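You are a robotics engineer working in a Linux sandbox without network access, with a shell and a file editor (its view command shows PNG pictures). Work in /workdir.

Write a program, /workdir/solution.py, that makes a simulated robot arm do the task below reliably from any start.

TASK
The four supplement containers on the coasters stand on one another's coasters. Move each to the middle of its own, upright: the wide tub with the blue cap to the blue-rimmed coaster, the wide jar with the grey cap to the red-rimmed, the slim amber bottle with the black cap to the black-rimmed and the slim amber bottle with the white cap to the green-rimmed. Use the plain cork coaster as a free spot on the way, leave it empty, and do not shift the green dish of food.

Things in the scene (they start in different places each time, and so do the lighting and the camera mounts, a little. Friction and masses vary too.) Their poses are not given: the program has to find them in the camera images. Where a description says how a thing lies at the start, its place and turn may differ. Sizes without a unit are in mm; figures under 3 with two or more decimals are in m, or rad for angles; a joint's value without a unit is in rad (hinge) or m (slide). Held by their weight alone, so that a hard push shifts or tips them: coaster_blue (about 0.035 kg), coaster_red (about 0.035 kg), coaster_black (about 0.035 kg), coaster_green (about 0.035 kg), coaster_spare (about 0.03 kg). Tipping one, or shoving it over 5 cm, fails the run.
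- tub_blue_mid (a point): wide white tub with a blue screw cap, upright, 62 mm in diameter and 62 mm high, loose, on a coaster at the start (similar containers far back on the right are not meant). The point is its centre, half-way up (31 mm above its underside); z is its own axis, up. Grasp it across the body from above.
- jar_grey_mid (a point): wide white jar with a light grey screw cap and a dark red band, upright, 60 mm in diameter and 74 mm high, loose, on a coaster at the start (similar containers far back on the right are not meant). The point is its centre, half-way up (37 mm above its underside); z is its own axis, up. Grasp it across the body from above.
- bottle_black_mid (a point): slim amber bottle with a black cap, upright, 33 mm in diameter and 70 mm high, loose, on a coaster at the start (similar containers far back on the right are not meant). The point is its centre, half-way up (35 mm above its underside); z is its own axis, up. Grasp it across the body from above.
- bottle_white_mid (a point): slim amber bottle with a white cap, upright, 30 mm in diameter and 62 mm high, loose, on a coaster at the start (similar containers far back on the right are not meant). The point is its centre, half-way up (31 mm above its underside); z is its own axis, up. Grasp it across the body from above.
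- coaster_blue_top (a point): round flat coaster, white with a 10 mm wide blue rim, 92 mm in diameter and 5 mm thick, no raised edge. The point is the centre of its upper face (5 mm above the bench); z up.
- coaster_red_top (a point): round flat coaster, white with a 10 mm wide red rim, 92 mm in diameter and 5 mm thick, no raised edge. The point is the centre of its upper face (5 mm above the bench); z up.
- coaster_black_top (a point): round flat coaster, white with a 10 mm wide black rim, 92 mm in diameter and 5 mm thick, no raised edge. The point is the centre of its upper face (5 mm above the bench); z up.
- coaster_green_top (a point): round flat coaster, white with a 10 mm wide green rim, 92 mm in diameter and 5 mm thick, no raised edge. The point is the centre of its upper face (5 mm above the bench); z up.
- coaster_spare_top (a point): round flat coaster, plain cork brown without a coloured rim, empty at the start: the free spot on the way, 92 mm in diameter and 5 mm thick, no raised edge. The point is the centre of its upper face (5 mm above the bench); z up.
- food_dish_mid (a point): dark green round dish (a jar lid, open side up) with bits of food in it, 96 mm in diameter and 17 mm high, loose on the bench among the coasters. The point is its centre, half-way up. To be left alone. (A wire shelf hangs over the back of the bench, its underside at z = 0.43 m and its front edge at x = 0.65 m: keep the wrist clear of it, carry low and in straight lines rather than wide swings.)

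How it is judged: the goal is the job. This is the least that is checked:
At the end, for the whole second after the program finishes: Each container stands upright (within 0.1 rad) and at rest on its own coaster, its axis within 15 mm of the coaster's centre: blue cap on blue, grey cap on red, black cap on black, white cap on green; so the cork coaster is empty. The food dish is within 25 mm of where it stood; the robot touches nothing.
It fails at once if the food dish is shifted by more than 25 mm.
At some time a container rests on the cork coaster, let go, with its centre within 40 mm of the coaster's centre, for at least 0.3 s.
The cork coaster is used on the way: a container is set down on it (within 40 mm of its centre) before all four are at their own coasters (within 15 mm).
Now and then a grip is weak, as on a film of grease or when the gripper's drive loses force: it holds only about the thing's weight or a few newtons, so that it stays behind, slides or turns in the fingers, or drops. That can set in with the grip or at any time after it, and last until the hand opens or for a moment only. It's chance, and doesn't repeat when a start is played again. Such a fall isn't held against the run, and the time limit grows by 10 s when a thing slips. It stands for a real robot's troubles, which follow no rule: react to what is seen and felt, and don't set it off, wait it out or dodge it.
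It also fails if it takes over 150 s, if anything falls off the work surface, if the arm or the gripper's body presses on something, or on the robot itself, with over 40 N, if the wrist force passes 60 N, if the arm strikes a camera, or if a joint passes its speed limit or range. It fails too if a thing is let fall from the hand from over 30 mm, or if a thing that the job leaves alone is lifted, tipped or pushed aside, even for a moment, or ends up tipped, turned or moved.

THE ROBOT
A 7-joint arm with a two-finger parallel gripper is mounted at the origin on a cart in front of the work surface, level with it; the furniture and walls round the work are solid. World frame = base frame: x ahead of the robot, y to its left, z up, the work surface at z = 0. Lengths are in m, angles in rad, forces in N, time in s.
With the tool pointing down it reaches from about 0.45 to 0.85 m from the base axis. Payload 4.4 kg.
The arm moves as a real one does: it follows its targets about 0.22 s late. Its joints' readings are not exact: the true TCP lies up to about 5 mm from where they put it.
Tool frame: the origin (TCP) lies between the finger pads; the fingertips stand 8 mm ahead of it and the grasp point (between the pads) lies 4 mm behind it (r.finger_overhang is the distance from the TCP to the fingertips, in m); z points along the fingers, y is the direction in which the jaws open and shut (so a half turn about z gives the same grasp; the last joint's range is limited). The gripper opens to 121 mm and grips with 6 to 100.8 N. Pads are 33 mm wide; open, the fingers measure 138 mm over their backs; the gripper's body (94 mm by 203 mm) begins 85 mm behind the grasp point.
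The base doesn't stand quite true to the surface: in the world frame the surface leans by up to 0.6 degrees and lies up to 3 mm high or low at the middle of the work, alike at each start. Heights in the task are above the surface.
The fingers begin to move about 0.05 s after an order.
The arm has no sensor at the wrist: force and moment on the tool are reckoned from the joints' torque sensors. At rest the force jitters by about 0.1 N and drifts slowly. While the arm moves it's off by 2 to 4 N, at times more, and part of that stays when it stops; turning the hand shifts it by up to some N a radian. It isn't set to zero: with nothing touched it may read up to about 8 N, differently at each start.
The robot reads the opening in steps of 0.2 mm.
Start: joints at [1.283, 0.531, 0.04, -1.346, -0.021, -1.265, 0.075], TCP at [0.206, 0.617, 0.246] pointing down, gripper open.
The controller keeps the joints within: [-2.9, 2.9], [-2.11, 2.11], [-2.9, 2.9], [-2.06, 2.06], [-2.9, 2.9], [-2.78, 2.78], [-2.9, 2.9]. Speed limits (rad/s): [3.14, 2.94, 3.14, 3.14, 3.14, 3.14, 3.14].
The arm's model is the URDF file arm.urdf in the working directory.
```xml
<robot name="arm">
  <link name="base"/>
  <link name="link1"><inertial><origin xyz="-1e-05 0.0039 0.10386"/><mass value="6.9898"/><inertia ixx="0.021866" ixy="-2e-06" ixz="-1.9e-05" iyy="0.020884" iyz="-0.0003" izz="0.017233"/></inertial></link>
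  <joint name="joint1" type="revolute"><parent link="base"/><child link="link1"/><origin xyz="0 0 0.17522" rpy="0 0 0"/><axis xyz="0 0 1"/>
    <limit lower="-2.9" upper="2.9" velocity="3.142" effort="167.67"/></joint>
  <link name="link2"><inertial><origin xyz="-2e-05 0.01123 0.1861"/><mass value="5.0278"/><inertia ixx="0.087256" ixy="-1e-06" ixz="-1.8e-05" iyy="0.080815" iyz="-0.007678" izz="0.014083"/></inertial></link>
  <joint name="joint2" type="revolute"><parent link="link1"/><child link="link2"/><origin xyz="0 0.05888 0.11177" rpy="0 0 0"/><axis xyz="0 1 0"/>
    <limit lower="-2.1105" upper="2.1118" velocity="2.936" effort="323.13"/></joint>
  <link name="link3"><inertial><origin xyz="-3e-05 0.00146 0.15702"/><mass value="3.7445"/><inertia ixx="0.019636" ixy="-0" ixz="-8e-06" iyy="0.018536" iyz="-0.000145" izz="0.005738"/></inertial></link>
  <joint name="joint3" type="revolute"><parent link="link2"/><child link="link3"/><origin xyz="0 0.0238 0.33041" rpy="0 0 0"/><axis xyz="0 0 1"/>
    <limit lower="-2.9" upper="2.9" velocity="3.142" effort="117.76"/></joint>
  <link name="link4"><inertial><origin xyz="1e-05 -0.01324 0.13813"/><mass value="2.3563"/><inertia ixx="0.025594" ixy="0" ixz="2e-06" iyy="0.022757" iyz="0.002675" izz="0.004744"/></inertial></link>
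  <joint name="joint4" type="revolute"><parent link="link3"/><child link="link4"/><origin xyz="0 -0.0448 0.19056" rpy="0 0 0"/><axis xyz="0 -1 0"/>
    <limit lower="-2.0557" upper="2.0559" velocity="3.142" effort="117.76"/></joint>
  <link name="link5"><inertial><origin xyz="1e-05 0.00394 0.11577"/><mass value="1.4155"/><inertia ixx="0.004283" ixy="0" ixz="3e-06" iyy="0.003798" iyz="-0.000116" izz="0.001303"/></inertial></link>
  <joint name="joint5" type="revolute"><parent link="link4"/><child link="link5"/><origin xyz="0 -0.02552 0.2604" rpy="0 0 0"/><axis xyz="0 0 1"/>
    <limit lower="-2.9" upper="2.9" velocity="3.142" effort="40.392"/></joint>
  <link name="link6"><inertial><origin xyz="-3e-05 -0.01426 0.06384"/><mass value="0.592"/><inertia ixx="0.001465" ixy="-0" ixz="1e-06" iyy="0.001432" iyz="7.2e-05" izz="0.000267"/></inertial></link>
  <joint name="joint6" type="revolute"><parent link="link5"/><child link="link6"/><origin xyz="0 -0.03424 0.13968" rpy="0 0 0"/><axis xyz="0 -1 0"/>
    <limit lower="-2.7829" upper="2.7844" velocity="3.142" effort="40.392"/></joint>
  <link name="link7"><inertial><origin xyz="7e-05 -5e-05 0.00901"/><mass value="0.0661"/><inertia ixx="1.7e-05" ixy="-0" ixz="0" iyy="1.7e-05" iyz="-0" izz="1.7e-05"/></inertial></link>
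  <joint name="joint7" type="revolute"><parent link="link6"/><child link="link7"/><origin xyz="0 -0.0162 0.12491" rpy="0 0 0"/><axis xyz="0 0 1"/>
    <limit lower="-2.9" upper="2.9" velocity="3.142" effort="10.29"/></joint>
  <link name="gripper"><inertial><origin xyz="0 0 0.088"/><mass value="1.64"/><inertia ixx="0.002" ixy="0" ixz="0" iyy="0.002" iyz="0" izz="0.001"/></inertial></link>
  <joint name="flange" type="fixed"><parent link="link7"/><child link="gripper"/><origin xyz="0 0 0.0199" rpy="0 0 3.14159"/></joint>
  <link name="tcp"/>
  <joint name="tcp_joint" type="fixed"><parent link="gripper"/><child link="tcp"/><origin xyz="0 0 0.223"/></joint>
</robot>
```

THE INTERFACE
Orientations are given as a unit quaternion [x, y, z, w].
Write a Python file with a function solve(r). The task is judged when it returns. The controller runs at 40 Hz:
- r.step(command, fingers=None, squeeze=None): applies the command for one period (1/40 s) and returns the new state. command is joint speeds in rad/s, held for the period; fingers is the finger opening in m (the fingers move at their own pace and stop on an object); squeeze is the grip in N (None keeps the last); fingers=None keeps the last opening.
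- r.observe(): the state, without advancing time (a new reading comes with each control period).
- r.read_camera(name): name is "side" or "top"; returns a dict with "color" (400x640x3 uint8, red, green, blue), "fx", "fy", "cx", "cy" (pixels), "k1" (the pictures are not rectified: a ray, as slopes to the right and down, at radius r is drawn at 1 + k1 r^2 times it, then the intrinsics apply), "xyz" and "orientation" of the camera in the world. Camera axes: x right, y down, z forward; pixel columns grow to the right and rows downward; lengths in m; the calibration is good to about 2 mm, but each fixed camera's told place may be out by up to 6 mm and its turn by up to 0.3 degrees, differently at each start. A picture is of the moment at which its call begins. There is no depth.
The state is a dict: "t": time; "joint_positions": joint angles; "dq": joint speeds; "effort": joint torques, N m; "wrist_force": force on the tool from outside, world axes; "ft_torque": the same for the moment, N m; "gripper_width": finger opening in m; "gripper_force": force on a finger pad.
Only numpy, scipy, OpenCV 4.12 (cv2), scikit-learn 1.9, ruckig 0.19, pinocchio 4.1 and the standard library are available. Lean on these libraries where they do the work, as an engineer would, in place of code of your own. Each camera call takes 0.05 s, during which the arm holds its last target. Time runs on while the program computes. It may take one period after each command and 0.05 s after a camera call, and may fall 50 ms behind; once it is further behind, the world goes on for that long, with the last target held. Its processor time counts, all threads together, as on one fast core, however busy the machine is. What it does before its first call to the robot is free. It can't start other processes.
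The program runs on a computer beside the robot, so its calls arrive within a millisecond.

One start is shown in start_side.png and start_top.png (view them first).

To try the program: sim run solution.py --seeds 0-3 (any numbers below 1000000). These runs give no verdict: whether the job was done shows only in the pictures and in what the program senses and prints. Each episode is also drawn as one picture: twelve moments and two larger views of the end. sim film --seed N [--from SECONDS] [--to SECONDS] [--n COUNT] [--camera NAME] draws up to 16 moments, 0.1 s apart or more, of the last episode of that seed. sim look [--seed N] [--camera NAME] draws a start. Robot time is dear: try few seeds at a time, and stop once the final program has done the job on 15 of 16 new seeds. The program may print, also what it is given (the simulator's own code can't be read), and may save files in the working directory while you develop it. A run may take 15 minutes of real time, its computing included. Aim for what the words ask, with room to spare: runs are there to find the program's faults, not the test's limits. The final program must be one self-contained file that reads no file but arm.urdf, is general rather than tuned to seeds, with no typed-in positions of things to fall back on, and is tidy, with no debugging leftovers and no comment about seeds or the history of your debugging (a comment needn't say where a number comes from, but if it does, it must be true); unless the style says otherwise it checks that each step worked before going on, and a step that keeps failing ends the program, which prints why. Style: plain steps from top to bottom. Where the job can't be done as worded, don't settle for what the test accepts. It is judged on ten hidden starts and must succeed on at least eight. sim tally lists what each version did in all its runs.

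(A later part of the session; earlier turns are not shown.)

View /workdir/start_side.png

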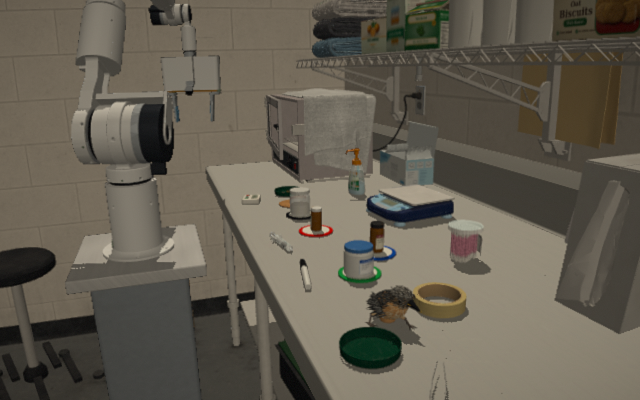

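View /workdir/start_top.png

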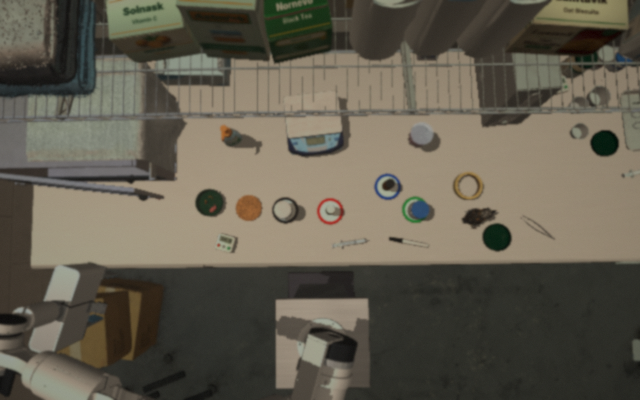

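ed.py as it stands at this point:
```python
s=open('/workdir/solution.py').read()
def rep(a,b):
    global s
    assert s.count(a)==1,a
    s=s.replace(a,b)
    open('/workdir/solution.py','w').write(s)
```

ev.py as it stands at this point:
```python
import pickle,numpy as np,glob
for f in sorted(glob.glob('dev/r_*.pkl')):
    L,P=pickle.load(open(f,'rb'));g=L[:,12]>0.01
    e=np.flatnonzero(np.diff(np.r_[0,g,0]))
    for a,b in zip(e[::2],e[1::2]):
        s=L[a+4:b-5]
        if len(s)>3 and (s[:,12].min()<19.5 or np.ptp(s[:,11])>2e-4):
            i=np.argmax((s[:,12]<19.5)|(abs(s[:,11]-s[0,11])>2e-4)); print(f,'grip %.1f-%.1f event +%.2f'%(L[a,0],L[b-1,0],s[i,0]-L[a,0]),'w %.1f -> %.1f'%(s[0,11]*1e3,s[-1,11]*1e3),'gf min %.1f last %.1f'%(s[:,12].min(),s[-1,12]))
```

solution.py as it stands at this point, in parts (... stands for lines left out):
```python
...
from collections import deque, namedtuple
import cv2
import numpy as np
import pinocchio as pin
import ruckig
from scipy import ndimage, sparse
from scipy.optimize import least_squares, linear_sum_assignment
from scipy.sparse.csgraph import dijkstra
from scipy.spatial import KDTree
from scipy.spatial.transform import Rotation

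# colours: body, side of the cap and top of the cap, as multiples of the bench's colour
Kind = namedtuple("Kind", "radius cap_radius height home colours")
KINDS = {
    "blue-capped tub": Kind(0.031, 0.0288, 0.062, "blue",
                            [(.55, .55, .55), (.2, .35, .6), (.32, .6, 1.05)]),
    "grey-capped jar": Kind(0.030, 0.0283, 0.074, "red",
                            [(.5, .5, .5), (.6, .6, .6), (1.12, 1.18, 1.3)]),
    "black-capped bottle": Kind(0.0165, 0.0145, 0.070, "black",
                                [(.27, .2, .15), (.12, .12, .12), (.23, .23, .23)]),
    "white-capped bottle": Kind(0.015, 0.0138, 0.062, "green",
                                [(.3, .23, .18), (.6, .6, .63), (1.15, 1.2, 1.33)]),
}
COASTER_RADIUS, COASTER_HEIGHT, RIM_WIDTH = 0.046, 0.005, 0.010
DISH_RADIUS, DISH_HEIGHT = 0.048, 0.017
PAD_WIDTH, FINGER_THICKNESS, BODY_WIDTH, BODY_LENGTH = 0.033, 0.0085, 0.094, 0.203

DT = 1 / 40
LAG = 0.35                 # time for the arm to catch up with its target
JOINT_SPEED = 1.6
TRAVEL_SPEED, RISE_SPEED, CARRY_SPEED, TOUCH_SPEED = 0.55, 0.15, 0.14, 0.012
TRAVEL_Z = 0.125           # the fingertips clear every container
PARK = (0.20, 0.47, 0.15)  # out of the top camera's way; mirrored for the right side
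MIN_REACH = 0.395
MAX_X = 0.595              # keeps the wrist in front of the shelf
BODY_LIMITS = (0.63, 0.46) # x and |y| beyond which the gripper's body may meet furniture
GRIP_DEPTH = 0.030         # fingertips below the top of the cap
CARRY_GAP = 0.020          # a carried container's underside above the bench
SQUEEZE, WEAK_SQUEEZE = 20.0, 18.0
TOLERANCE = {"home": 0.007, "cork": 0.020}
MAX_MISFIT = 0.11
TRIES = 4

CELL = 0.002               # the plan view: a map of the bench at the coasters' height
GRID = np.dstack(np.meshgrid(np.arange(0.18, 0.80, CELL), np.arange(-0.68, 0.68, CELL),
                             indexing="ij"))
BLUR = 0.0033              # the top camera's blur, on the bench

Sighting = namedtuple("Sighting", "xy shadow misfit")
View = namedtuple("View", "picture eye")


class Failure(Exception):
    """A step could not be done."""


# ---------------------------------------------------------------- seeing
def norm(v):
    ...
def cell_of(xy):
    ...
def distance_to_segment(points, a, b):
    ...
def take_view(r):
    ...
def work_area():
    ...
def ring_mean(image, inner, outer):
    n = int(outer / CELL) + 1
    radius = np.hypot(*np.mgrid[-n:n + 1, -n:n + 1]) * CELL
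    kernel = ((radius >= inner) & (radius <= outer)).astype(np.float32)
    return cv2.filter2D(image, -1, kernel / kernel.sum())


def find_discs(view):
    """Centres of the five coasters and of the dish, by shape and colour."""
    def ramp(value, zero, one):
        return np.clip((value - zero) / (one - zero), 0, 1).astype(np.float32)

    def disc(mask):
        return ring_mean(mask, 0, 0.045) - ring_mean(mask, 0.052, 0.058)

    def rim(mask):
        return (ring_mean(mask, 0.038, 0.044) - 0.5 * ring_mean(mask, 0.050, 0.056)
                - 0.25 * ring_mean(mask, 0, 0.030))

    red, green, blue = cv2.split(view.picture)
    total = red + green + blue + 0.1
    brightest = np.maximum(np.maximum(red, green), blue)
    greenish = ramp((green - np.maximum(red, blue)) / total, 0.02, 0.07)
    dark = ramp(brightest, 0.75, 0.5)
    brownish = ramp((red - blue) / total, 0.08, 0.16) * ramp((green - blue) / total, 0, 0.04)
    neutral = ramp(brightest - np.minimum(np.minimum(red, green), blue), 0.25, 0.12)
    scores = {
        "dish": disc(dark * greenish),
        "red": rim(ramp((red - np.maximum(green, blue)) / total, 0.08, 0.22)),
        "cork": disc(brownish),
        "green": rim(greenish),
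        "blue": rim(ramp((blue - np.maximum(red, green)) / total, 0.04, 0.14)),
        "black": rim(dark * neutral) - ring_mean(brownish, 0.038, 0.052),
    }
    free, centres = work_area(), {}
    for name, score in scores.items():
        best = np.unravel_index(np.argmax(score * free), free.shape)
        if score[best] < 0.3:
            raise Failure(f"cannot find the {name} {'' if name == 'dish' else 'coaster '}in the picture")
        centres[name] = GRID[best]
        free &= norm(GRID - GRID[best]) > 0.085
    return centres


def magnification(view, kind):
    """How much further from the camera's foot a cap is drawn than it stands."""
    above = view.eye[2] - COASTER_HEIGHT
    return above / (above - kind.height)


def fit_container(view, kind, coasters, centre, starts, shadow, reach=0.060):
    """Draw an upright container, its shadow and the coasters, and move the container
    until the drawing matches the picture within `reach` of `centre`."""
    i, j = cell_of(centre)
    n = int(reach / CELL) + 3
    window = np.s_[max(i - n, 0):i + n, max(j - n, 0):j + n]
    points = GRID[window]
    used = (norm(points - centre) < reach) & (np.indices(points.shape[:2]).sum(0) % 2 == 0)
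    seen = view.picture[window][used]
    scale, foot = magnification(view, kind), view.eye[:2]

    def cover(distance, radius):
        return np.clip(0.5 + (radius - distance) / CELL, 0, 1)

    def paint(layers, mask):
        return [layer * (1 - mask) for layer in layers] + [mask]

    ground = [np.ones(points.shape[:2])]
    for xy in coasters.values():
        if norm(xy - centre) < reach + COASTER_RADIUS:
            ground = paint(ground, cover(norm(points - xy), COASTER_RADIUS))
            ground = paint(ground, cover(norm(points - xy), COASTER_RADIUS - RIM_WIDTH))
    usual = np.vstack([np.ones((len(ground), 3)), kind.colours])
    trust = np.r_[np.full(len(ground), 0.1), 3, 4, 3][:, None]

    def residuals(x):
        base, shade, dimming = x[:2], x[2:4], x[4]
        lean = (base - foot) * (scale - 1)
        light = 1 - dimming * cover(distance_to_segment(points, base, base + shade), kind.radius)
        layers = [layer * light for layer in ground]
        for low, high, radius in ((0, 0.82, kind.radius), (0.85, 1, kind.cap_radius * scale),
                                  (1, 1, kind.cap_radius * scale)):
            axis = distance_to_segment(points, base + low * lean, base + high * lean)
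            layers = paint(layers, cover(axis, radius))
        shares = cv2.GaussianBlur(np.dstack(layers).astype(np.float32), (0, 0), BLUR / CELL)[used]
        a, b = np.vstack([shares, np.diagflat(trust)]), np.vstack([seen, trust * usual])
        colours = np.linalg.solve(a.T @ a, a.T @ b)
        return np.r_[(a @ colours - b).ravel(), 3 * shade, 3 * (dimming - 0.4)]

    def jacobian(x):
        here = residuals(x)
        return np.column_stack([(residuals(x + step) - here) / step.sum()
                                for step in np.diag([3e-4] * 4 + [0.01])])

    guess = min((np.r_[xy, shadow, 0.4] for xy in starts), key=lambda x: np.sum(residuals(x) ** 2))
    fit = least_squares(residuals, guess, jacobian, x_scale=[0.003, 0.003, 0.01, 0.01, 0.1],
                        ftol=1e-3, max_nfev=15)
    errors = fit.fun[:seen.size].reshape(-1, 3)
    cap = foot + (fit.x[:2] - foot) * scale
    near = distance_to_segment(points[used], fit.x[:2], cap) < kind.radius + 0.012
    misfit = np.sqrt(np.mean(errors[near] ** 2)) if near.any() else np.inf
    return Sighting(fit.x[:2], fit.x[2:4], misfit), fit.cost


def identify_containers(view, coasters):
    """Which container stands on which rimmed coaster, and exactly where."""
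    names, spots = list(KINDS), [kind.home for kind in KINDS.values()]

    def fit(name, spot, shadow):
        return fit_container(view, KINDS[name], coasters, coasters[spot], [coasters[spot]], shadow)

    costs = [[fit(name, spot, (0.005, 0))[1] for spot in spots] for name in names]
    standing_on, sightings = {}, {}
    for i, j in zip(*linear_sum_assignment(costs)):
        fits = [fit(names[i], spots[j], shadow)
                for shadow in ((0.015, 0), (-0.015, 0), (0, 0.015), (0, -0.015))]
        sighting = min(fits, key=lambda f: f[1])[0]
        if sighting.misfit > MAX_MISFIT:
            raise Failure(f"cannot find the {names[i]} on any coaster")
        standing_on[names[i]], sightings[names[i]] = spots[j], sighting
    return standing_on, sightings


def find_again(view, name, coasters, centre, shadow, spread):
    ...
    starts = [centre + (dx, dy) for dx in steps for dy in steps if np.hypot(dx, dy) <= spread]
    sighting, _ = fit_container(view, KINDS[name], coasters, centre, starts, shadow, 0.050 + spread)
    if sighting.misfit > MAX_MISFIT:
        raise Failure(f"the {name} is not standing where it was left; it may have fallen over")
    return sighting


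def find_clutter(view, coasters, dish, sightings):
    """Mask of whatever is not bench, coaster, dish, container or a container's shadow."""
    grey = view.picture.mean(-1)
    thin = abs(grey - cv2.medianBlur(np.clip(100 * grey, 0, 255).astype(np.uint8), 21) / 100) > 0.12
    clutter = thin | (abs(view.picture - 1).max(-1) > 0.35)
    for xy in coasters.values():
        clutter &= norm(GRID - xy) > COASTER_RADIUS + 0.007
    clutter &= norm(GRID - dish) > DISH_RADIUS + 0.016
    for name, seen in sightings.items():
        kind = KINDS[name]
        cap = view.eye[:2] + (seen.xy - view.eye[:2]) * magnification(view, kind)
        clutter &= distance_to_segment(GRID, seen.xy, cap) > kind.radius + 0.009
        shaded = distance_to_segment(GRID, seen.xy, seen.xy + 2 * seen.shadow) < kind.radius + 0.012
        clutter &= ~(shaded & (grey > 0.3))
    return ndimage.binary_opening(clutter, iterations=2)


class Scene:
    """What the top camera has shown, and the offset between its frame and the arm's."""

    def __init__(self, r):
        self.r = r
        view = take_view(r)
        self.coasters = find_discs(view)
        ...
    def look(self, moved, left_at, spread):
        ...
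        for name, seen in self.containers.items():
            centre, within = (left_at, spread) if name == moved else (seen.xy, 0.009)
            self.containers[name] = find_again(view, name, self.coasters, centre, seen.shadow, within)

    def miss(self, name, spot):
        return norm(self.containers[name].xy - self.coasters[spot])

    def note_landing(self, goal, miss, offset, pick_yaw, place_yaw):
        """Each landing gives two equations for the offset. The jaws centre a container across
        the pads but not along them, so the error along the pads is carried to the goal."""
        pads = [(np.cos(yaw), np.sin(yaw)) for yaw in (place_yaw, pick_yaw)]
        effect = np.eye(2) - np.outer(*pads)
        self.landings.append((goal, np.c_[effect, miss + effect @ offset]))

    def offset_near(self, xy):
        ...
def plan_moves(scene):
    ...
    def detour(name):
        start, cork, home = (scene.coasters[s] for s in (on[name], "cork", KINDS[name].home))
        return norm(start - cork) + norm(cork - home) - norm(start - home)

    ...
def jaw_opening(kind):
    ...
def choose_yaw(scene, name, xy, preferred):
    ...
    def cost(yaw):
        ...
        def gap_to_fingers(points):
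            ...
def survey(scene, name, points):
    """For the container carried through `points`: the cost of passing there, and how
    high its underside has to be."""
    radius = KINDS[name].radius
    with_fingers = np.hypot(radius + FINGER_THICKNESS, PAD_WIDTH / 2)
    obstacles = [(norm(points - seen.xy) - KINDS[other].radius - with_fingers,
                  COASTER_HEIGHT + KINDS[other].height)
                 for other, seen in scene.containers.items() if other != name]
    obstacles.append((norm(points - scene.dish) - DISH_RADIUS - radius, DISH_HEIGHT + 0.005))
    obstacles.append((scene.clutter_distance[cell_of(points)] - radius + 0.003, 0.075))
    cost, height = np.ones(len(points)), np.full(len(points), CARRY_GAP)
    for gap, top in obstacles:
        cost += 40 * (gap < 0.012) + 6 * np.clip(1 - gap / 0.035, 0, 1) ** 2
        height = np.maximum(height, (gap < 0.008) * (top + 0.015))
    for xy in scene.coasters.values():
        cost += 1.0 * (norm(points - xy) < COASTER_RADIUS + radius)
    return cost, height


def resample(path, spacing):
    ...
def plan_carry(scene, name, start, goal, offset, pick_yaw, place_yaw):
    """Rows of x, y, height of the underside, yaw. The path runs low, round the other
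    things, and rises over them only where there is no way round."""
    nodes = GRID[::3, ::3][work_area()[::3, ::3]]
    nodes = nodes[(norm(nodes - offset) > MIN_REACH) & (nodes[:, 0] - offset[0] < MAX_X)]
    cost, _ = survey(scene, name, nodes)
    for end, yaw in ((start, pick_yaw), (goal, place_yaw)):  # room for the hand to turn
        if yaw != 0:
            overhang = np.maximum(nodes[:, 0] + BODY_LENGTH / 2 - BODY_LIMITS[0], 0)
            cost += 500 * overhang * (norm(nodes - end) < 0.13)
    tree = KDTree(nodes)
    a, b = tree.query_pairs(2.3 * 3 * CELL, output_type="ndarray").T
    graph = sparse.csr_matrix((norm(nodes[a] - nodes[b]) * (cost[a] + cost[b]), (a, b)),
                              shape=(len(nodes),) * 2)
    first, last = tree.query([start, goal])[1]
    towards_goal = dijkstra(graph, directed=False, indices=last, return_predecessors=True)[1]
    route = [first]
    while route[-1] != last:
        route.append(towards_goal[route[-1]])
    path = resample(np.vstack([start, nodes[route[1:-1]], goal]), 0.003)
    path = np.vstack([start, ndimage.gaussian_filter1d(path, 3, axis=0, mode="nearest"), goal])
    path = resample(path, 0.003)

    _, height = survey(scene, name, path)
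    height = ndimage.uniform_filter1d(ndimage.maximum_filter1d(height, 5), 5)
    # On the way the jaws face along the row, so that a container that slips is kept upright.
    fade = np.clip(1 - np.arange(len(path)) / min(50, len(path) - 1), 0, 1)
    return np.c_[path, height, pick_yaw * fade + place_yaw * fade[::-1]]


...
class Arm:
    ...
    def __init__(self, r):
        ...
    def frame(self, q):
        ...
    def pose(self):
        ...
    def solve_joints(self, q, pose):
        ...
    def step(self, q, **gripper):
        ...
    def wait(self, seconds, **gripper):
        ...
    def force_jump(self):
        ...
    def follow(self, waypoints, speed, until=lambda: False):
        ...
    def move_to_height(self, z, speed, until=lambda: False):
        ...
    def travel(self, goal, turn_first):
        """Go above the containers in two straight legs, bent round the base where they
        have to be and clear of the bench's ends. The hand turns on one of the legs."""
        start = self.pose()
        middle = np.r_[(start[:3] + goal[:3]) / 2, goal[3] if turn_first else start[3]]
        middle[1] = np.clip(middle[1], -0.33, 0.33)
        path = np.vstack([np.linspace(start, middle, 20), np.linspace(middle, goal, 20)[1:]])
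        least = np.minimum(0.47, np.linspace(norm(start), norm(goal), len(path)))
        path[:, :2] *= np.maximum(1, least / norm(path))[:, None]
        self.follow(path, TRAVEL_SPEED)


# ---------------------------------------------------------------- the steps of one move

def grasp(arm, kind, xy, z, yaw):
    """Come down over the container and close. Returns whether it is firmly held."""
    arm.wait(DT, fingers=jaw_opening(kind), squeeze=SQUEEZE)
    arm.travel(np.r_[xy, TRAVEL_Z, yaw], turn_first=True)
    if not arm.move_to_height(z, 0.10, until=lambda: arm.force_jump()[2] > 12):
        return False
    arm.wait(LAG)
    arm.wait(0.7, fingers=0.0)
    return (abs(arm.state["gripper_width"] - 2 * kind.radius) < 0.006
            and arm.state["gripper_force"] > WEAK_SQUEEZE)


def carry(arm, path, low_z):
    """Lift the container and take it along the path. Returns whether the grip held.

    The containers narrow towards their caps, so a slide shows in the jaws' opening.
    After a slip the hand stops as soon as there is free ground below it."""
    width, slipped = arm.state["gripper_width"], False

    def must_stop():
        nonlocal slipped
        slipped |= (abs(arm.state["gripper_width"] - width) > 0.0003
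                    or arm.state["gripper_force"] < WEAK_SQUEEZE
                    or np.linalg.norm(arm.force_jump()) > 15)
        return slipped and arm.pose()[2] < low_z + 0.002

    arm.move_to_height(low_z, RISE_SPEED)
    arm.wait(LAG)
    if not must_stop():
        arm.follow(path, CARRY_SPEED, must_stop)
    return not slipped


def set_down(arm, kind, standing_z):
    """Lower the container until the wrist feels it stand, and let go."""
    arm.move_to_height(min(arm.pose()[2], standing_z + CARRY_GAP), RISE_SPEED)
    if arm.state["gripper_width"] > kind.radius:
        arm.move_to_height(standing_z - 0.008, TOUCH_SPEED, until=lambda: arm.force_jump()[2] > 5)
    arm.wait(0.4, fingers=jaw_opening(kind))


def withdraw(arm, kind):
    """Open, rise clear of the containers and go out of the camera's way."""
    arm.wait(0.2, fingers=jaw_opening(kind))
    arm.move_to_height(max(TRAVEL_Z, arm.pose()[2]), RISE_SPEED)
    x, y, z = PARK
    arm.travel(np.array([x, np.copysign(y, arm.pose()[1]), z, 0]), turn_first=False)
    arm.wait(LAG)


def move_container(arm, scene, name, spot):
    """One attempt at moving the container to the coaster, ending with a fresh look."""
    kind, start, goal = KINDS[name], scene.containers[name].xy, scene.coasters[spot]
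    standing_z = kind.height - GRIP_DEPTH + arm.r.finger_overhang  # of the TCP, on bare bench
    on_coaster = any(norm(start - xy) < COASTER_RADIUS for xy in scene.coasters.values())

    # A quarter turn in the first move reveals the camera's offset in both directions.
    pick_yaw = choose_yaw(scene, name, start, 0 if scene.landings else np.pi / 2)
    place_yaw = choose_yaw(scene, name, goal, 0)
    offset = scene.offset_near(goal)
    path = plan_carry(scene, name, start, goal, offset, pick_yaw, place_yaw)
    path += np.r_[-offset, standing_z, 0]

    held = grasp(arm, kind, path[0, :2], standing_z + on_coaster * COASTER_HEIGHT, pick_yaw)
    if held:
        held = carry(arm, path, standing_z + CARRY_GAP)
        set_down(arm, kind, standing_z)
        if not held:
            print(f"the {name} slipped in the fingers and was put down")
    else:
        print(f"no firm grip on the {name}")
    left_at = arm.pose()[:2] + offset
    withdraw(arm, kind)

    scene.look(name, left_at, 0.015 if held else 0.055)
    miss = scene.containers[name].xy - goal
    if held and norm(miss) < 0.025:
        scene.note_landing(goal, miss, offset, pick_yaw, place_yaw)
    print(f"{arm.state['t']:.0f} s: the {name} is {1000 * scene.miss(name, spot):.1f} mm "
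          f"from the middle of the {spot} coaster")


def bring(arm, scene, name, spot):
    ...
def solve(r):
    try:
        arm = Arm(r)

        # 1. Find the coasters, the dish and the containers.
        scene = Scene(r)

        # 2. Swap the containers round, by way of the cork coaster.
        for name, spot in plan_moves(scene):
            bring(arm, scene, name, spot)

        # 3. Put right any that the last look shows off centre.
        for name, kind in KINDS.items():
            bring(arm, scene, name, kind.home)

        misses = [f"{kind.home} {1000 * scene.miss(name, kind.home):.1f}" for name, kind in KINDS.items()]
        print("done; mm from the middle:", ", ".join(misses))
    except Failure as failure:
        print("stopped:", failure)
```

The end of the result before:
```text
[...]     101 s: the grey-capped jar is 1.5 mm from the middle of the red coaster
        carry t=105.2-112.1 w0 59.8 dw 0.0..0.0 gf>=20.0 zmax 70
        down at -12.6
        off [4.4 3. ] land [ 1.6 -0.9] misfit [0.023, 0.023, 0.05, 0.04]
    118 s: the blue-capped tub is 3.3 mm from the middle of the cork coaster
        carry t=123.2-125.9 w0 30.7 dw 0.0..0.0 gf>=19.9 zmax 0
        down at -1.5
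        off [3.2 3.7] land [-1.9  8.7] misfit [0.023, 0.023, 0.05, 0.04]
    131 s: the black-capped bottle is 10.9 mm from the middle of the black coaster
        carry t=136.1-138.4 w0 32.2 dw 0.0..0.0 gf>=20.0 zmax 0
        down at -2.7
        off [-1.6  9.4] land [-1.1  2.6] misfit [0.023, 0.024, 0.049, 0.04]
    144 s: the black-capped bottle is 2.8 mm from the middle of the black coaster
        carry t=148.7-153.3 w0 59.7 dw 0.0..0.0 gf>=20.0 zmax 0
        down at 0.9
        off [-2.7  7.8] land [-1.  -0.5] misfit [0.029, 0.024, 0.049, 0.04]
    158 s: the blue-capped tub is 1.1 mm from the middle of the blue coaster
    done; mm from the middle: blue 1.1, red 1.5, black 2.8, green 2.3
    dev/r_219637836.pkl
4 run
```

```bash
cd /workdir; python ev.py | tail -22; cat > w.py <<'E'
import pickle,numpy as np,cv2,sys
ims=[]
for f in sys.argv[1:]:
    L,P=pickle.load(open(f,'rb'))
    ims.append(np.hstack([cv2.resize(P[i]['color'][140:270,170:490],None,fx=3,fy=3,interpolation=cv2.INTER_CUBIC) for i in (-3,-1)]))
cv2.imwrite('dev/O.png',np.vstack(ims)[...,::-1])
E
python w.py dev/r_219544856.pkl dev/r_219495279.pkl; sim film --seed 14 --from 9.5 --to 11 --n 12 --camera side;  sim film --seed 13 --from 65.9 --to 69 --n 12 --camera side
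```

View /workdir/dev/O.png

```text
dev/r_219122472.pkl grip 36.6-37.0 event +0.17 w 28.6 -> 28.2 gf min 2.6 last 2.6
dev/r_219144087.pkl grip 6.5-12.9 event +0.10 w 57.8 -> 57.1 gf min 2.6 last 20.0
dev/r_219144087.pkl grip 51.0-60.8 event +0.20 w 59.0 -> 58.4 gf min 17.5 last 17.7
dev/r_219334269.pkl grip 76.5-80.9 event +1.20 w 28.5 -> 28.3 gf min 5.2 last 5.3
dev/r_219334269.pkl grip 88.4-94.8 event +0.20 w 27.8 -> 27.8 gf min 16.2 last 16.2
dev/r_219375506.pkl grip 6.1-14.0 event +0.10 w 67.8 -> 60.3 gf min 0.1 last 20.0
dev/r_219544856.pkl grip 7.4-10.2 event +0.10 w 59.8 -> 59.7 gf min 15.7 last 20.0
dev/r_219544856.pkl grip 10.4-11.8 event +0.10 w 79.5 -> 79.7 gf min 0.1 last 0.3
dev/r_219544856.pkl grip 20.7-21.2 event +0.27 w 59.8 -> 59.8 gf min 16.4 last 16.4
dev/r_219544856.pkl grip 30.7-32.1 event +0.10 w 78.9 -> 79.7 gf min 0.2 last 0.2
dev/r_219544856.pkl grip 53.9-56.2 event +0.52 w 32.0 -> 31.5 gf min 5.1 last 20.0
dev/r_219604981.pkl grip 34.1-34.5 event +0.33 w 60.6 -> 60.8 gf min 15.5 last 15.5
dev/r_219604981.pkl grip 63.7-66.5 event +0.10 w 49.1 -> 49.1 gf min 0.0 last 0.0
dev/r_219604981.pkl grip 76.7-79.5 event +0.10 w 48.6 -> 48.6 gf min 0.0 last 0.1
dev/r_219637836.pkl grip 6.5-8.7 event +1.35 w 57.0 -> 56.8 gf min 10.8 last 20.7
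dev/r_219637836.pkl grip 8.9-9.8 event +0.10 w 60.0 -> 60.0 gf min 0.1 last 0.1
dev/r_219637836.pkl grip 20.1-20.6 event +0.25 w 57.0 -> 57.4 gf min 2.8 last 2.8
dev/r_219637836.pkl grip 32.0-34.2 event +0.10 w 59.8 -> 59.8 gf min 0.1 last 0.2
dev/r_219637836.pkl grip 58.1-59.0 event +0.10 w 27.7 -> 34.4 gf min 0.0 last 0.0
picture: /workdir/pics/part_1_14.png
picture: /workdir/pics/part_2_13.png
```

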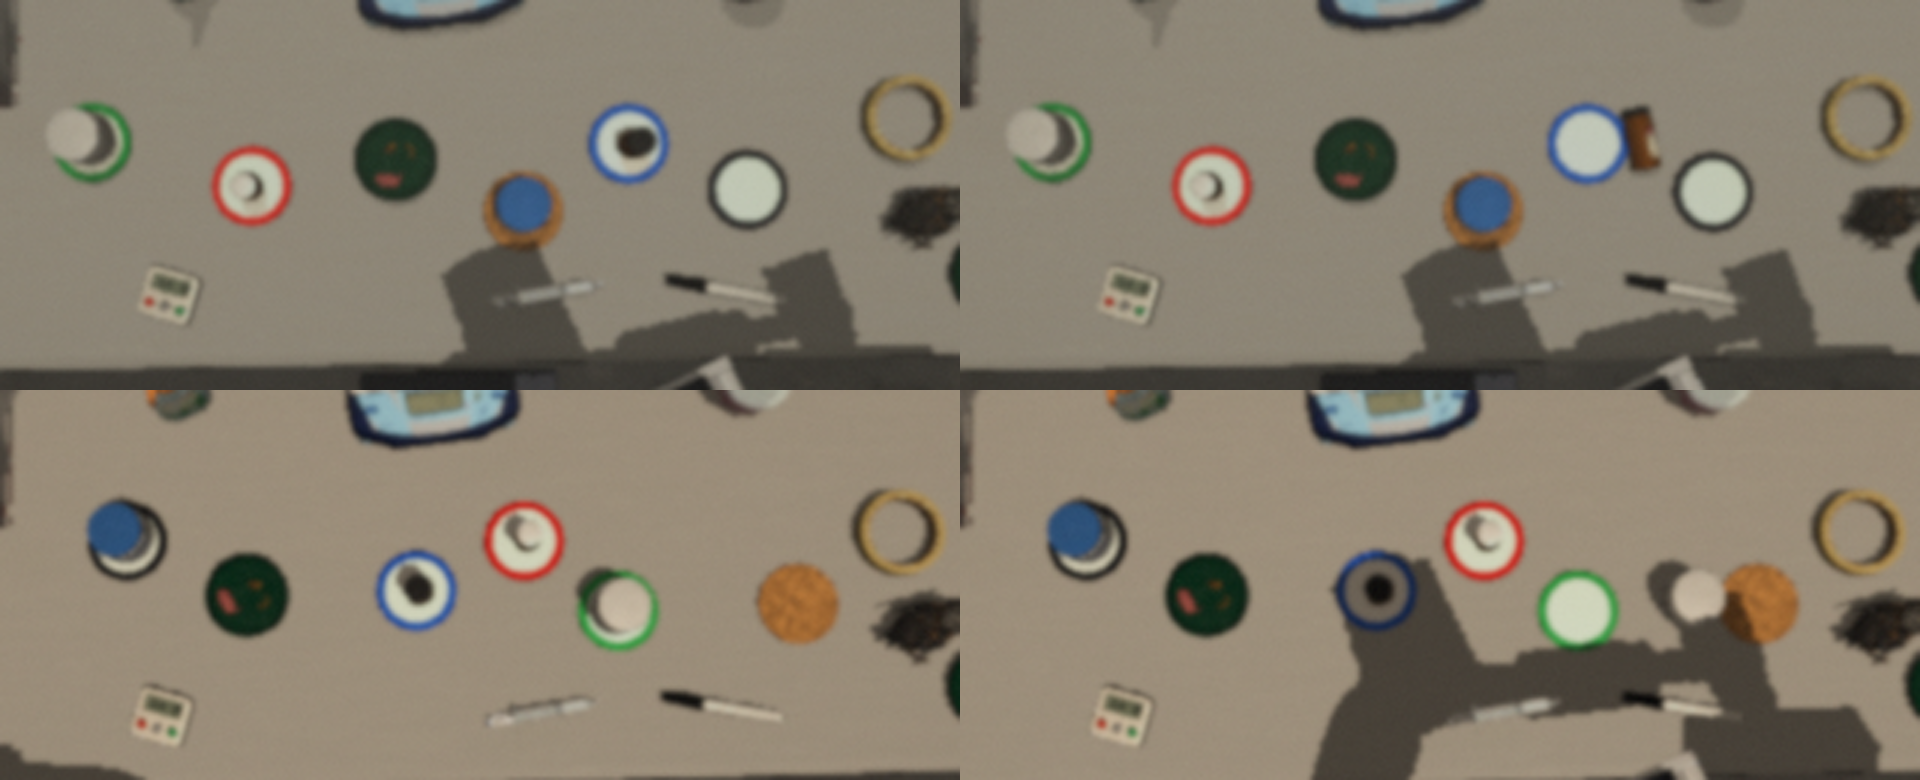

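```bash
cd /workdir; cat > sh.py <<'E'
import glob,pickle,numpy as np,solution as S
from multiprocessing import Pool
class R:
    def __init__(s,d): s.d=d;s.i=0
    def read_camera(s,n): s.i+=1;return s.d[n][s.i%2]
    def observe(s): return dict(joint_positions=np.array([1.283,0.531,0.04,-1.346,-0.021,-1.265,0.075]),wrist_force=np.zeros(3))
    def step(s,c,**k): return s.observe()
def f(p):
    sc=S.Scene(R(pickle.load(open(p,'rb'))))
    return np.mean([s.shadow/S.KINDS[n].height for n,s in sc.containers.items()],0),np.array(list(sc.coasters.values()))
with Pool(4) as p: X=p.map(f,sorted(glob.glob('dev/[gh]_*.pkl')))
print(np.array(sorted(x[0].round(2).tolist() for x in X)).T)
for park in [(.206,.617),(.2,.47),(.2,-.47),(.1,.45),(.02,.47),(.1,-.6),(.02,-.56),(.02,-.64)]:
    a=S.Arm(R(None))
    if park[1]<0: a.travel(np.array([.45,0,.15,0]),True)
    a.travel(np.array([*park,.15,0]),True);a.frame(a.target)
    J=[a.data.oMi[j].translation.copy() for j in (2,4,6)]+[a.pose()[:3]]
    P=np.vstack([np.linspace(J[i],J[i+1],10) for i in range(3)])
    d=np.array([S.norm((P[:,:2]+P[:,2:]*s)[None]-c[:,None]).min(1) for s,c in X])
    print(park,np.round(J[1],2),a.target.round(2),'share shaded',(d<.15).mean().round(3),'starts',(d<.15).any(1).sum())
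E
OMP_NUM_THREADS=1 python sh.py
```

```text
[[-0.78 -0.54 -0.27 -0.25 -0.22 -0.22 -0.21 -0.19 -0.19 -0.18 -0.17 -0.13
  -0.1  -0.07 -0.07 -0.06 -0.04 -0.02  0.    0.    0.01  0.03  0.03  0.03
   0.05  0.06  0.06  0.08  0.08  0.08  0.1   0.1   0.11  0.11  0.11  0.13
   0.14  0.2   0.23  0.3 ]
 [-0.06 -0.49 -0.02  0.14  0.04  0.2  -0.71  0.04  0.05  0.11 -0.02  0.15
   0.6   0.22  0.3   0.23 -0.55 -0.17 -0.2   0.04  0.21 -0.15  0.07  0.59
  -0.1   0.13  0.14 -0.02 -0.02  0.01  0.    0.14 -0.17  0.16  0.17 -0.07
  -0.08 -0.06  0.15  0.7 ]]
(0.206, 0.617) [0.15 0.26 0.71] [ 0.9   0.56  0.63 -1.61 -0.37 -1.08  1.63] share shaded 0.005 starts 1
(0.2, 0.47) [-0.02  0.23  0.76] [ 1.48  0.47 -0.33 -1.79  0.19 -0.91  1.07] share shaded 0.0 starts 0
(0.2, -0.47) [ 0.18 -0.14  0.76] [-0.86  0.47 -0.33 -1.79  0.19 -0.91 -1.27] share shaded 0.04 starts 3
(0.1, 0.45) [-0.13  0.21  0.75] [ 1.93  0.53 -0.7  -1.84  0.42 -0.92  1.04] share shaded 0.0 starts 0
(0.02, 0.47) [-0.15  0.18  0.75] [ 2.06  0.51 -0.63 -1.83  0.37 -0.92  1.26] share shaded 0.0 starts 0
(0.1, -0.6) [ 0.04 -0.26  0.74] [-1.57  0.5   0.34 -1.67 -0.19 -1.   -1.17] share shaded 0.0 starts 0
(0.02, -0.56) [ 0.06 -0.23  0.75] [-1.47  0.47  0.   -1.73 -0.   -0.95 -1.47] share shaded 0.0 starts 0
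(0.02, -0.64) [-0.04 -0.29  0.72] [-1.85  0.54  0.56 -1.63 -0.32 -1.06 -1.2 ] share shaded 0.0 starts 0
```

```bash
cd /workdir; python - <<'E'
import ed
from ed import rep
def between(a,b,new):
    i=ed.s.index(a);j=ed.s.index(b,i);rep(ed.s[i:j],new)
rep("JOINT_SPEED = 1.6","JOINT_SPEED = 1.9")
rep("0.55, 0.15, 0.14, 0.012","0.65, 0.18, 0.14, 0.012")
rep("PARK = (0.20, 0.47, 0.15)  # out of the top camera's way; mirrored for the right side",
    "PARK = (0.10, 0.56, 0.15)  # arm and shadow out of the top camera's way; y may be mirrored")
rep('''SQUEEZE, WEAK''','''BENCH_SLOPE = 0.01
SQUEEZE, WEAK''')
rep('''MAX_MISFIT = 0.11
TRIES = 4''','''GOOD_MISFIT, MAX_MISFIT = 0.085, 0.12
TRIES = 5''')
rep('''Sighting = namedtuple("Sighting", "xy shadow misfit")
''','''Sighting = namedtuple("Sighting", "xy shadow misfit")
Layout = namedtuple("Layout", "discs standing_on containers misfit")
''')
rep('''def find_discs(view):
    """Centres of the five coasters and of the dish, by shape and colour."""''',
'''def find_discs(view, known=None):
    """Centres of those of the five coasters and the dish that show clearly, by shape and
    colour. Discs that are already `known` are only sought near where they were."""''')
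between('''    dark = ramp(brightest, 0.75''','''def magnification''','''    brownish = ramp((red - blue) / total, 0.08, 0.16) * ramp((green - blue) / total, 0, 0.04)
    neutral = ramp(brightest - np.minimum(np.minimum(red, green), blue), 0.25, 0.12)
    dark_line = ramp(brightest / (ndimage.grey_closing(brightest, 11) + 0.01), 0.8, 0.55)
    scores = {
        "dish": disc(greenish * ramp(brightest, 0.75, 0.5)),
        "red": rim(ramp((red - np.maximum(green, blue)) / total, 0.08, 0.22)),
        "cork": disc(brownish),
        "green": rim(greenish),
        "blue": rim(ramp((blue - np.maximum(red, green)) / total, 0.04, 0.14)),
        "black": rim(dark_line * neutral) - ring_mean(brownish, 0.038, 0.052),
    }
    free, centres = work_area(), {}
    for name, score in scores.items():
        score = score * (free & (norm(GRID - known[name]) < 0.06) if known else free)
        if score.max() > 0.35:
            distance = norm(GRID - GRID[np.unravel_index(score.argmax(), score.shape)])
            weights = np.maximum(score - 0.8 * score.max(), 0) * (distance < 0.012)
            centres[name] = np.tensordot(weights, GRID) / weights.sum()
            free &= distance > 0.085
    return centres


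''')
rep("def fit_container(view, kind, coasters, centre, starts, shadow, reach=0.060):","def fit_container(view, kind, discs, centre, starts, shadow, reach=0.060):")
rep("Draw an upright container, its shadow and the coasters, and move","Draw an upright container, its shadow and the discs near it, and move")
rep('''    for xy in coasters.values():
        if norm(xy - centre) <''','''    for xy in discs.values():
        if norm(xy - centre) <''')
between("def identify_containers","def find_clutter",'''def find_layout(view):
    """The discs, which container stands on which rimmed coaster, and exactly where."""
    discs = find_discs(view)
    if len(discs) < 6:
        return Layout(discs, {}, {}, np.inf)
    names, spots = list(KINDS), [kind.home for kind in KINDS.values()]

    def fit(name, spot, shadow):
        return fit_container(view, KINDS[name], discs, discs[spot], [discs[spot]], shadow)

    costs = [[fit(name, spot, (0.005, 0))[1] for spot in spots] for name in names]
    standing_on, containers = {}, {}
    for i, j in zip(*linear_sum_assignment(costs)):
        fits = [fit(names[i], spots[j], shadow)
                for shadow in ((0.015, 0), (-0.015, 0), (0, 0.015), (0, -0.015))]
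        standing_on[names[i]], containers[names[i]] = spots[j], min(fits, key=lambda f: f[1])[0]
    return Layout(discs, standing_on, containers, max(seen.misfit for seen in containers.values()))


''')
rep("def find_clutter(view, coasters, dish, sightings):","def find_clutter(view, discs, containers):")
rep('''    for xy in coasters.values():
        clutter &= norm(GRID - xy) > COASTER_RADIUS + 0.007
    clutter &= norm(GRID - dish) > DISH_RADIUS + 0.016
    for name, seen in sightings.items():''','''    for name, xy in discs.items():
        clutter &= norm(GRID - xy) > (DISH_RADIUS + 0.016 if name == "dish" else COASTER_RADIUS + 0.007)
    for name, seen in containers.items():''')
between("class Scene:","    def note_landing",'''def best_look(arm, interpret):
    """A view and what `interpret` makes of it. If that fits poorly, as under the
    arm's shadow, look again with the arm on the other side and keep the better."""
    view = take_view(arm.r)
    looks = [(view, interpret(view))]
    if looks[0][1].misfit > GOOD_MISFIT:
        arm.park(side=-arm.pose()[1])
        view = take_view(arm.r)
        looks.append((view, interpret(view)))
    return min(looks, key=lambda look: look[1].misfit)


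class Scene:
    """What the top camera has shown, and the offset between its frame and the arm's."""

    def __init__(self, arm):
        view, layout = best_look(arm, find_layout)
        if layout.misfit > MAX_MISFIT:
            raise Failure("cannot make out the dish, five coasters and four containers on them; "
                          f"discs found: {', '.join(layout.discs)}")
        self.discs, self.started_on, self.containers, _ = layout
        self.dish_at_start = self.discs["dish"]
        self.clutter = find_clutter(view, self.discs, self.containers)
        self.clutter_distance = ndimage.distance_transform_edt(~self.clutter) * CELL
        self.landings = []

    def look_for(self, arm, name, centre, spread):
        """Find the discs again, and the container standing up to `spread` from `centre`."""
        steps = np.arange(-(spread // 0.01), spread // 0.01 + 1) * 0.01
        starts = [centre + (dx, dy) for dx in steps for dy in steps if np.hypot(dx, dy) <= spread]

        def interpret(view):
            self.discs.update(find_discs(view, self.discs))
            return fit_container(view, KINDS[name], self.discs, centre, starts,
                                 self.containers[name].shadow, max(0.060, 0.050 + spread))[0]

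        _, sighting = best_look(arm, interpret)
        if norm(self.discs["dish"] - self.dish_at_start) > 0.015:
            raise Failure("the food dish has been shifted")
        if sighting.misfit > MAX_MISFIT:
            raise Failure(f"the {name} is not standing where it was left; it may have fallen over")
        self.containers[name] = sighting

    def miss(self, name, spot):
        return norm(self.containers[name].xy - self.discs[spot])

    def near_coaster(self, points, distance):
        return np.any([norm(points - xy) < distance for name, xy in self.discs.items()
                       if name != "dish"], axis=0)

''')
rep("(scene.coasters[s] for s","(scene.discs[s] for s")
rep("norm(points - scene.dish)",'norm(points - scene.discs["dish"])')
rep('''    for xy in scene.coasters.values():
        cost += 1.0 * (norm(points - xy) < COASTER_RADIUS + radius)
    return cost, height''','''    return cost + scene.near_coaster(points, COASTER_RADIUS + radius), height''')
rep("ndimage.maximum_filter1d(height, 5), 5)\n","ndimage.maximum_filter1d(height, 5), 5)\n    height += BENCH_SLOPE * norm(path - start)\n")
rep('''        middle[1] = np.clip(middle[1], -0.33, 0.33)
''','''        middle[:2] = max(middle[0], 0.30), np.clip(middle[1], -0.33, 0.33)
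''')
rep('''        self.follow(path, TRAVEL_SPEED)
''','''        self.follow(path, TRAVEL_SPEED)

    def park(self, side):
        """Go out of the camera's way, to the left if `side` is positive."""
        x, y, z = PARK
        self.travel(np.array([x, np.copysign(y, side), z, 0]), turn_first=False)
        self.wait(LAG)
''')
between('''    arm.wait(LAG)
    arm.wait(0.7''','''def carry''','''    arm.wait(LAG)
    for _ in range(2):
        arm.wait(0.7, fingers=0.0)
        if (abs(arm.state["gripper_width"] - 2 * kind.radius) < 0.006
                and arm.state["gripper_force"] > WEAK_SQUEEZE):
            return True
        print(f"weak or wrong grip: {arm.state['gripper_force']:.1f} N "
              f"at {1000 * arm.state['gripper_width']:.1f} mm")
        arm.wait(0.4, fingers=jaw_opening(kind))
    return False


''')
rep("low_z + 0.002","low_z + 0.010")
rep("standing_z - 0.008, TOUCH","standing_z - 0.012, TOUCH")
between("def withdraw","def move_container","")
rep("scene.containers[name].xy, scene.coasters[spot]","scene.containers[name].xy, scene.discs[spot]")
rep("any(norm(start - xy) < COASTER_RADIUS for xy in scene.coasters.values())","scene.near_coaster(start, COASTER_RADIUS)")
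rep('''    withdraw(arm, kind)

    scene.look(name, left_at,''','''    arm.move_to_height(max(TRAVEL_Z, arm.pose()[2]), RISE_SPEED)
    arm.park(side=left_at[1])

    scene.look_for(arm, name, left_at,''')
rep('''    tries = 0
''','''    scene.look_for(arm, name, scene.containers[name].xy, 0.015)
    tries = 0
''')
rep("scene = Scene(r)","scene = Scene(arm)")
rep("# 3. Put right any that the last look shows off centre.","# 3. Look at each once more, and put right any that is off centre.")
E
cat > off3.py <<'E'
import glob,pickle,numpy as np,solution as S
from multiprocessing import Pool
class R:
    def __init__(s,d): s.d=d;s.i=-1
    def read_camera(s,n): s.i+=1;return s.d[s.i%2]
def f(p):
    v=S.take_view(R(pickle.load(open(p,'rb'))['top']));l=S.find_layout(v)
    return len(l.discs),round(l.misfit,3),[(l.standing_on[n][:3],round(1e3*S.norm(c.xy-l.discs[l.standing_on[n]]))) for n,c in l.containers.items()]
def g(p):
    L,P=pickle.load(open(p,'rb'));k=S.find_discs(S.take_view(R(P[:2])));k0=dict(k);D=[];miss=0
    for i in range(2,len(P),2):
        d=S.find_discs(S.take_view(R(P[i:i+2])),k);miss+=6-len(d);k.update(d);D.append([S.norm(k[n]-k0[n]) for n in k])
    return p,miss,dict(zip(k,(np.max(D,0)*1e3).round(1).tolist()))
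with Pool(4) as p:
    for x in p.map(f,sorted(glob.glob('dev/[gh]_*.pkl'))): print(*x)
    for x in p.map(g,sorted(glob.glob('dev/r_*.pkl'))): print(*x)
for p,n,c in (('dev/r_219544856.pkl','black-capped bottle',(.50,-.27)),('dev/r_219495279.pkl','grey-capped jar',(.48,-.28))):
    L,P=pickle.load(open(p,'rb'));v=S.take_view(R(P[-2:]));d=S.find_discs(v);c=np.array(c)
    print(d,S.fit_container(v,S.KINDS[n],d,c,[c+(a,b) for a in np.arange(-.05,.051,.01) for b in np.arange(-.05,.051,.01)],(.02,.02),.105))
E
OMP_NUM_THREADS=1 python off3.py
```

```text
6 0.075 [('gre', 2), ('bla', 6), ('red', 2), ('blu', 2)]
6 0.076 [('gre', 3), ('bla', 4), ('blu', 4), ('red', 3)]
6 0.049 [('bla', 5), ('gre', 4), ('blu', 5), ('red', 4)]
6 0.063 [('bla', 4), ('gre', 5), ('red', 2), ('blu', 3)]
6 0.035 [('gre', 3), ('bla', 2), ('blu', 6), ('red', 4)]
6 0.046 [('bla', 5), ('gre', 4), ('blu', 4), ('red', 4)]
6 0.045 [('bla', 5), ('gre', 5), ('red', 2), ('blu', 4)]
6 0.075 [('bla', 1), ('gre', 6), ('red', 4), ('blu', 4)]
6 0.064 [('gre', 4), ('bla', 3), ('blu', 1), ('red', 5)]
6 0.042 [('gre', 4), ('bla', 3), ('red', 2), ('blu', 5)]
6 0.048 [('gre', 1), ('bla', 4), ('red', 2), ('blu', 6)]
6 0.053 [('bla', 2), ('gre', 4), ('blu', 2), ('red', 5)]
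6 0.054 [('gre', 3), ('bla', 4), ('red', 3), ('blu', 5)]
6 0.069 [('bla', 5), ('gre', 2), ('blu', 5), ('red', 4)]
6 0.066 [('bla', 7), ('gre', 3), ('blu', 3), ('red', 3)]
6 0.051 [('bla', 4), ('gre', 3), ('blu', 3), ('red', 3)]
6 0.055 [('gre', 5), ('bla', 4), ('blu', 1), ('red', 2)]
6 0.049 [('bla', 2), ('gre', 3), ('blu', 7), ('red', 2)]
6 0.072 [('bla', 0), ('gre', 3), ('blu', 6), ('red', 6)]
6 0.059 [('bla', 5), ('gre', 4), ('red', 3), ('blu', 1)]
6 0.063 [('gre', 4), ('bla', 4), ('blu', 4), ('red', 4)]
6 0.037 [('gre', 4), ('bla', 1), ('red', 6), ('blu', 3)]
6 0.08 [('bla', 2), ('gre', 4), ('blu', 5), ('red', 5)]
6 0.058 [('bla', 2), ('gre', 5), ('red', 3), ('blu', 3)]
6 0.036 [('gre', 3), ('bla', 4), ('red', 3), ('blu', 2)]
6 0.056 [('bla', 4), ('gre', 2), ('blu', 2), ('red', 4)]
6 0.042 [('gre', 4), ('bla', 2), ('blu', 1), ('red', 3)]
6 0.038 [('gre', 3), ('bla', 5), ('blu', 4), ('red', 5)]
6 0.058 [('bla', 4), ('gre', 6), ('red', 4), ('blu', 5)]
6 0.058 [('gre', 2), ('bla', 5), ('red', 5), ('blu', 6)]
6 0.078 [('gre', 1), ('bla', 5), ('red', 5), ('blu', 6)]
6 0.071 [('bla', 3), ('gre', 3), ('blu', 2), ('red', 5)]
6 0.05 [('gre', 5), ('bla', 4), ('blu', 6), ('red', 2)]
6 0.056 [('bla', 3), ('gre', 3), ('red', 4), ('blu', 2)]
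6 0.056 [('bla', 6), ('gre', 4), ('red', 3), ('blu', 2)]
6 0.054 [('gre', 2), ('bla', 4), ('red', 5), ('blu', 2)]
6 0.04 [('gre', 3), ('bla', 7), ('blu', 3), ('red', 6)]
6 0.056 [('bla', 3), ('gre', 4), ('blu', 5), ('red', 4)]
6 0.042 [('gre', 5), ('bla', 2), ('blu', 4), ('red', 6)]
6 0.061 [('bla', 2), ('gre', 3), ('red', 4), ('blu', 5)]
dev/r_219119802.pkl 0 {'dish': 0.1, 'red': 0.3, 'cork': 2.7, 'green': 0.6, 'blue': 1.5, 'black': 1.9}
dev/r_219120017.pkl 0 {'dish': 0.2, 'red': 0.6, 'cork': 4.1, 'green': 0.3, 'blue': 0.8, 'black': 0.5}
dev/r_219122472.pkl 0 {'dish': 0.1, 'red': 0.9, 'cork': 0.3, 'green': 1.2, 'blue': 0.7, 'black': 0.5}
dev/r_219144087.pkl 2 {'dish': 0.1, 'red': 0.8, 'cork': 4.0, 'green': 0.4, 'blue': 1.5, 'black': 0.9}
dev/r_219287937.pkl 0 {'dish': 0.2, 'red': 0.6, 'cork': 4.2, 'green': 0.6, 'blue': 0.3, 'black': 0.5}
dev/r_219288006.pkl 0 {'dish': 0.2, 'red': 0.4, 'cork': 0.0, 'green': 0.3, 'blue': 0.2, 'black': 1.1}
dev/r_219304818.pkl 0 {'dish': 0.1, 'red': 0.3, 'cork': 0.3, 'green': 0.7, 'blue': 0.6, 'black': 1.3}
dev/r_219334269.pkl 0 {'dish': 0.1, 'red': 1.1, 'cork': 0.1, 'green': 0.3, 'blue': 0.6, 'black': 0.7}
dev/r_219372304.pkl 0 {'dish': 0.1, 'red': 0.8, 'cork': 0.1, 'green': 0.7, 'blue': 0.3, 'black': 0.8}
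dev/r_219375506.pkl 0 {'dish': 0.1, 'red': 0.6, 'cork': 3.3, 'green': 1.0, 'blue': 1.0, 'black': 0.9}
dev/r_219387005.pkl 2 {'dish': 0.4, 'red': 0.6, 'cork': 0.6, 'green': 0.4, 'blue': 0.8, 'black': 0.1}
dev/r_219403681.pkl 0 {'dish': 0.2, 'red': 0.7, 'cork': 2.9, 'green': 0.8, 'blue': 1.1, 'black': 0.7}
dev/r_219495279.pkl 0 {'dish': 0.1, 'red': 0.0, 'cork': 1.3, 'green': 1.0, 'blue': 0.5, 'black': 0.0}
dev/r_219544856.pkl 0 {'dish': 0.1, 'red': 0.0, 'cork': 14.6, 'green': 0.0, 'blue': 11.4, 'black': 5.3}
dev/r_219604981.pkl 0 {'dish': 0.1, 'red': 0.5, 'cork': 4.3, 'green': 0.4, 'blue': 0.3, 'black': 1.2}
dev/r_219637836.pkl 3 {'dish': 0.2, 'red': 0.2, 'cork': 3.4, 'green': 8.4, 'blue': 0.5, 'black': 1.3}
{'dish': array([0.49908229, 0.0724871 ]), 'red': array([0.47264078, 0.23861708]), 'cork': array([ 0.4358255 , -0.07267041]), 'green': array([0.52658075, 0.42310188]), 'blue': array([ 0.51225882, -0.19356651]), 'black': array([ 0.45391169, -0.33427291])} (Sighting(xy=array([ 0.49608043, -0.254567  ]), shadow=array([0.04327625, 0.00540951]), misfit=np.float64(0.12351198605193747)), np.float64(20.234702151904006))
{'dish': array([0.47768996, 0.23998278]), 'red': array([ 0.53275691, -0.07807412]), 'cork': array([ 0.45335274, -0.38819865]), 'green': array([ 0.45019328, -0.18253494]), 'blue': array([0.47814685, 0.045823  ]), 'black': array([0.54224355, 0.376944  ])} (Sighting(xy=array([ 0.45914224, -0.30213027]), shadow=array([0.01502633, 0.00929788]), misfit=np.float64(0.14158684186884635)), np.float64(236.85553064351495))
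```

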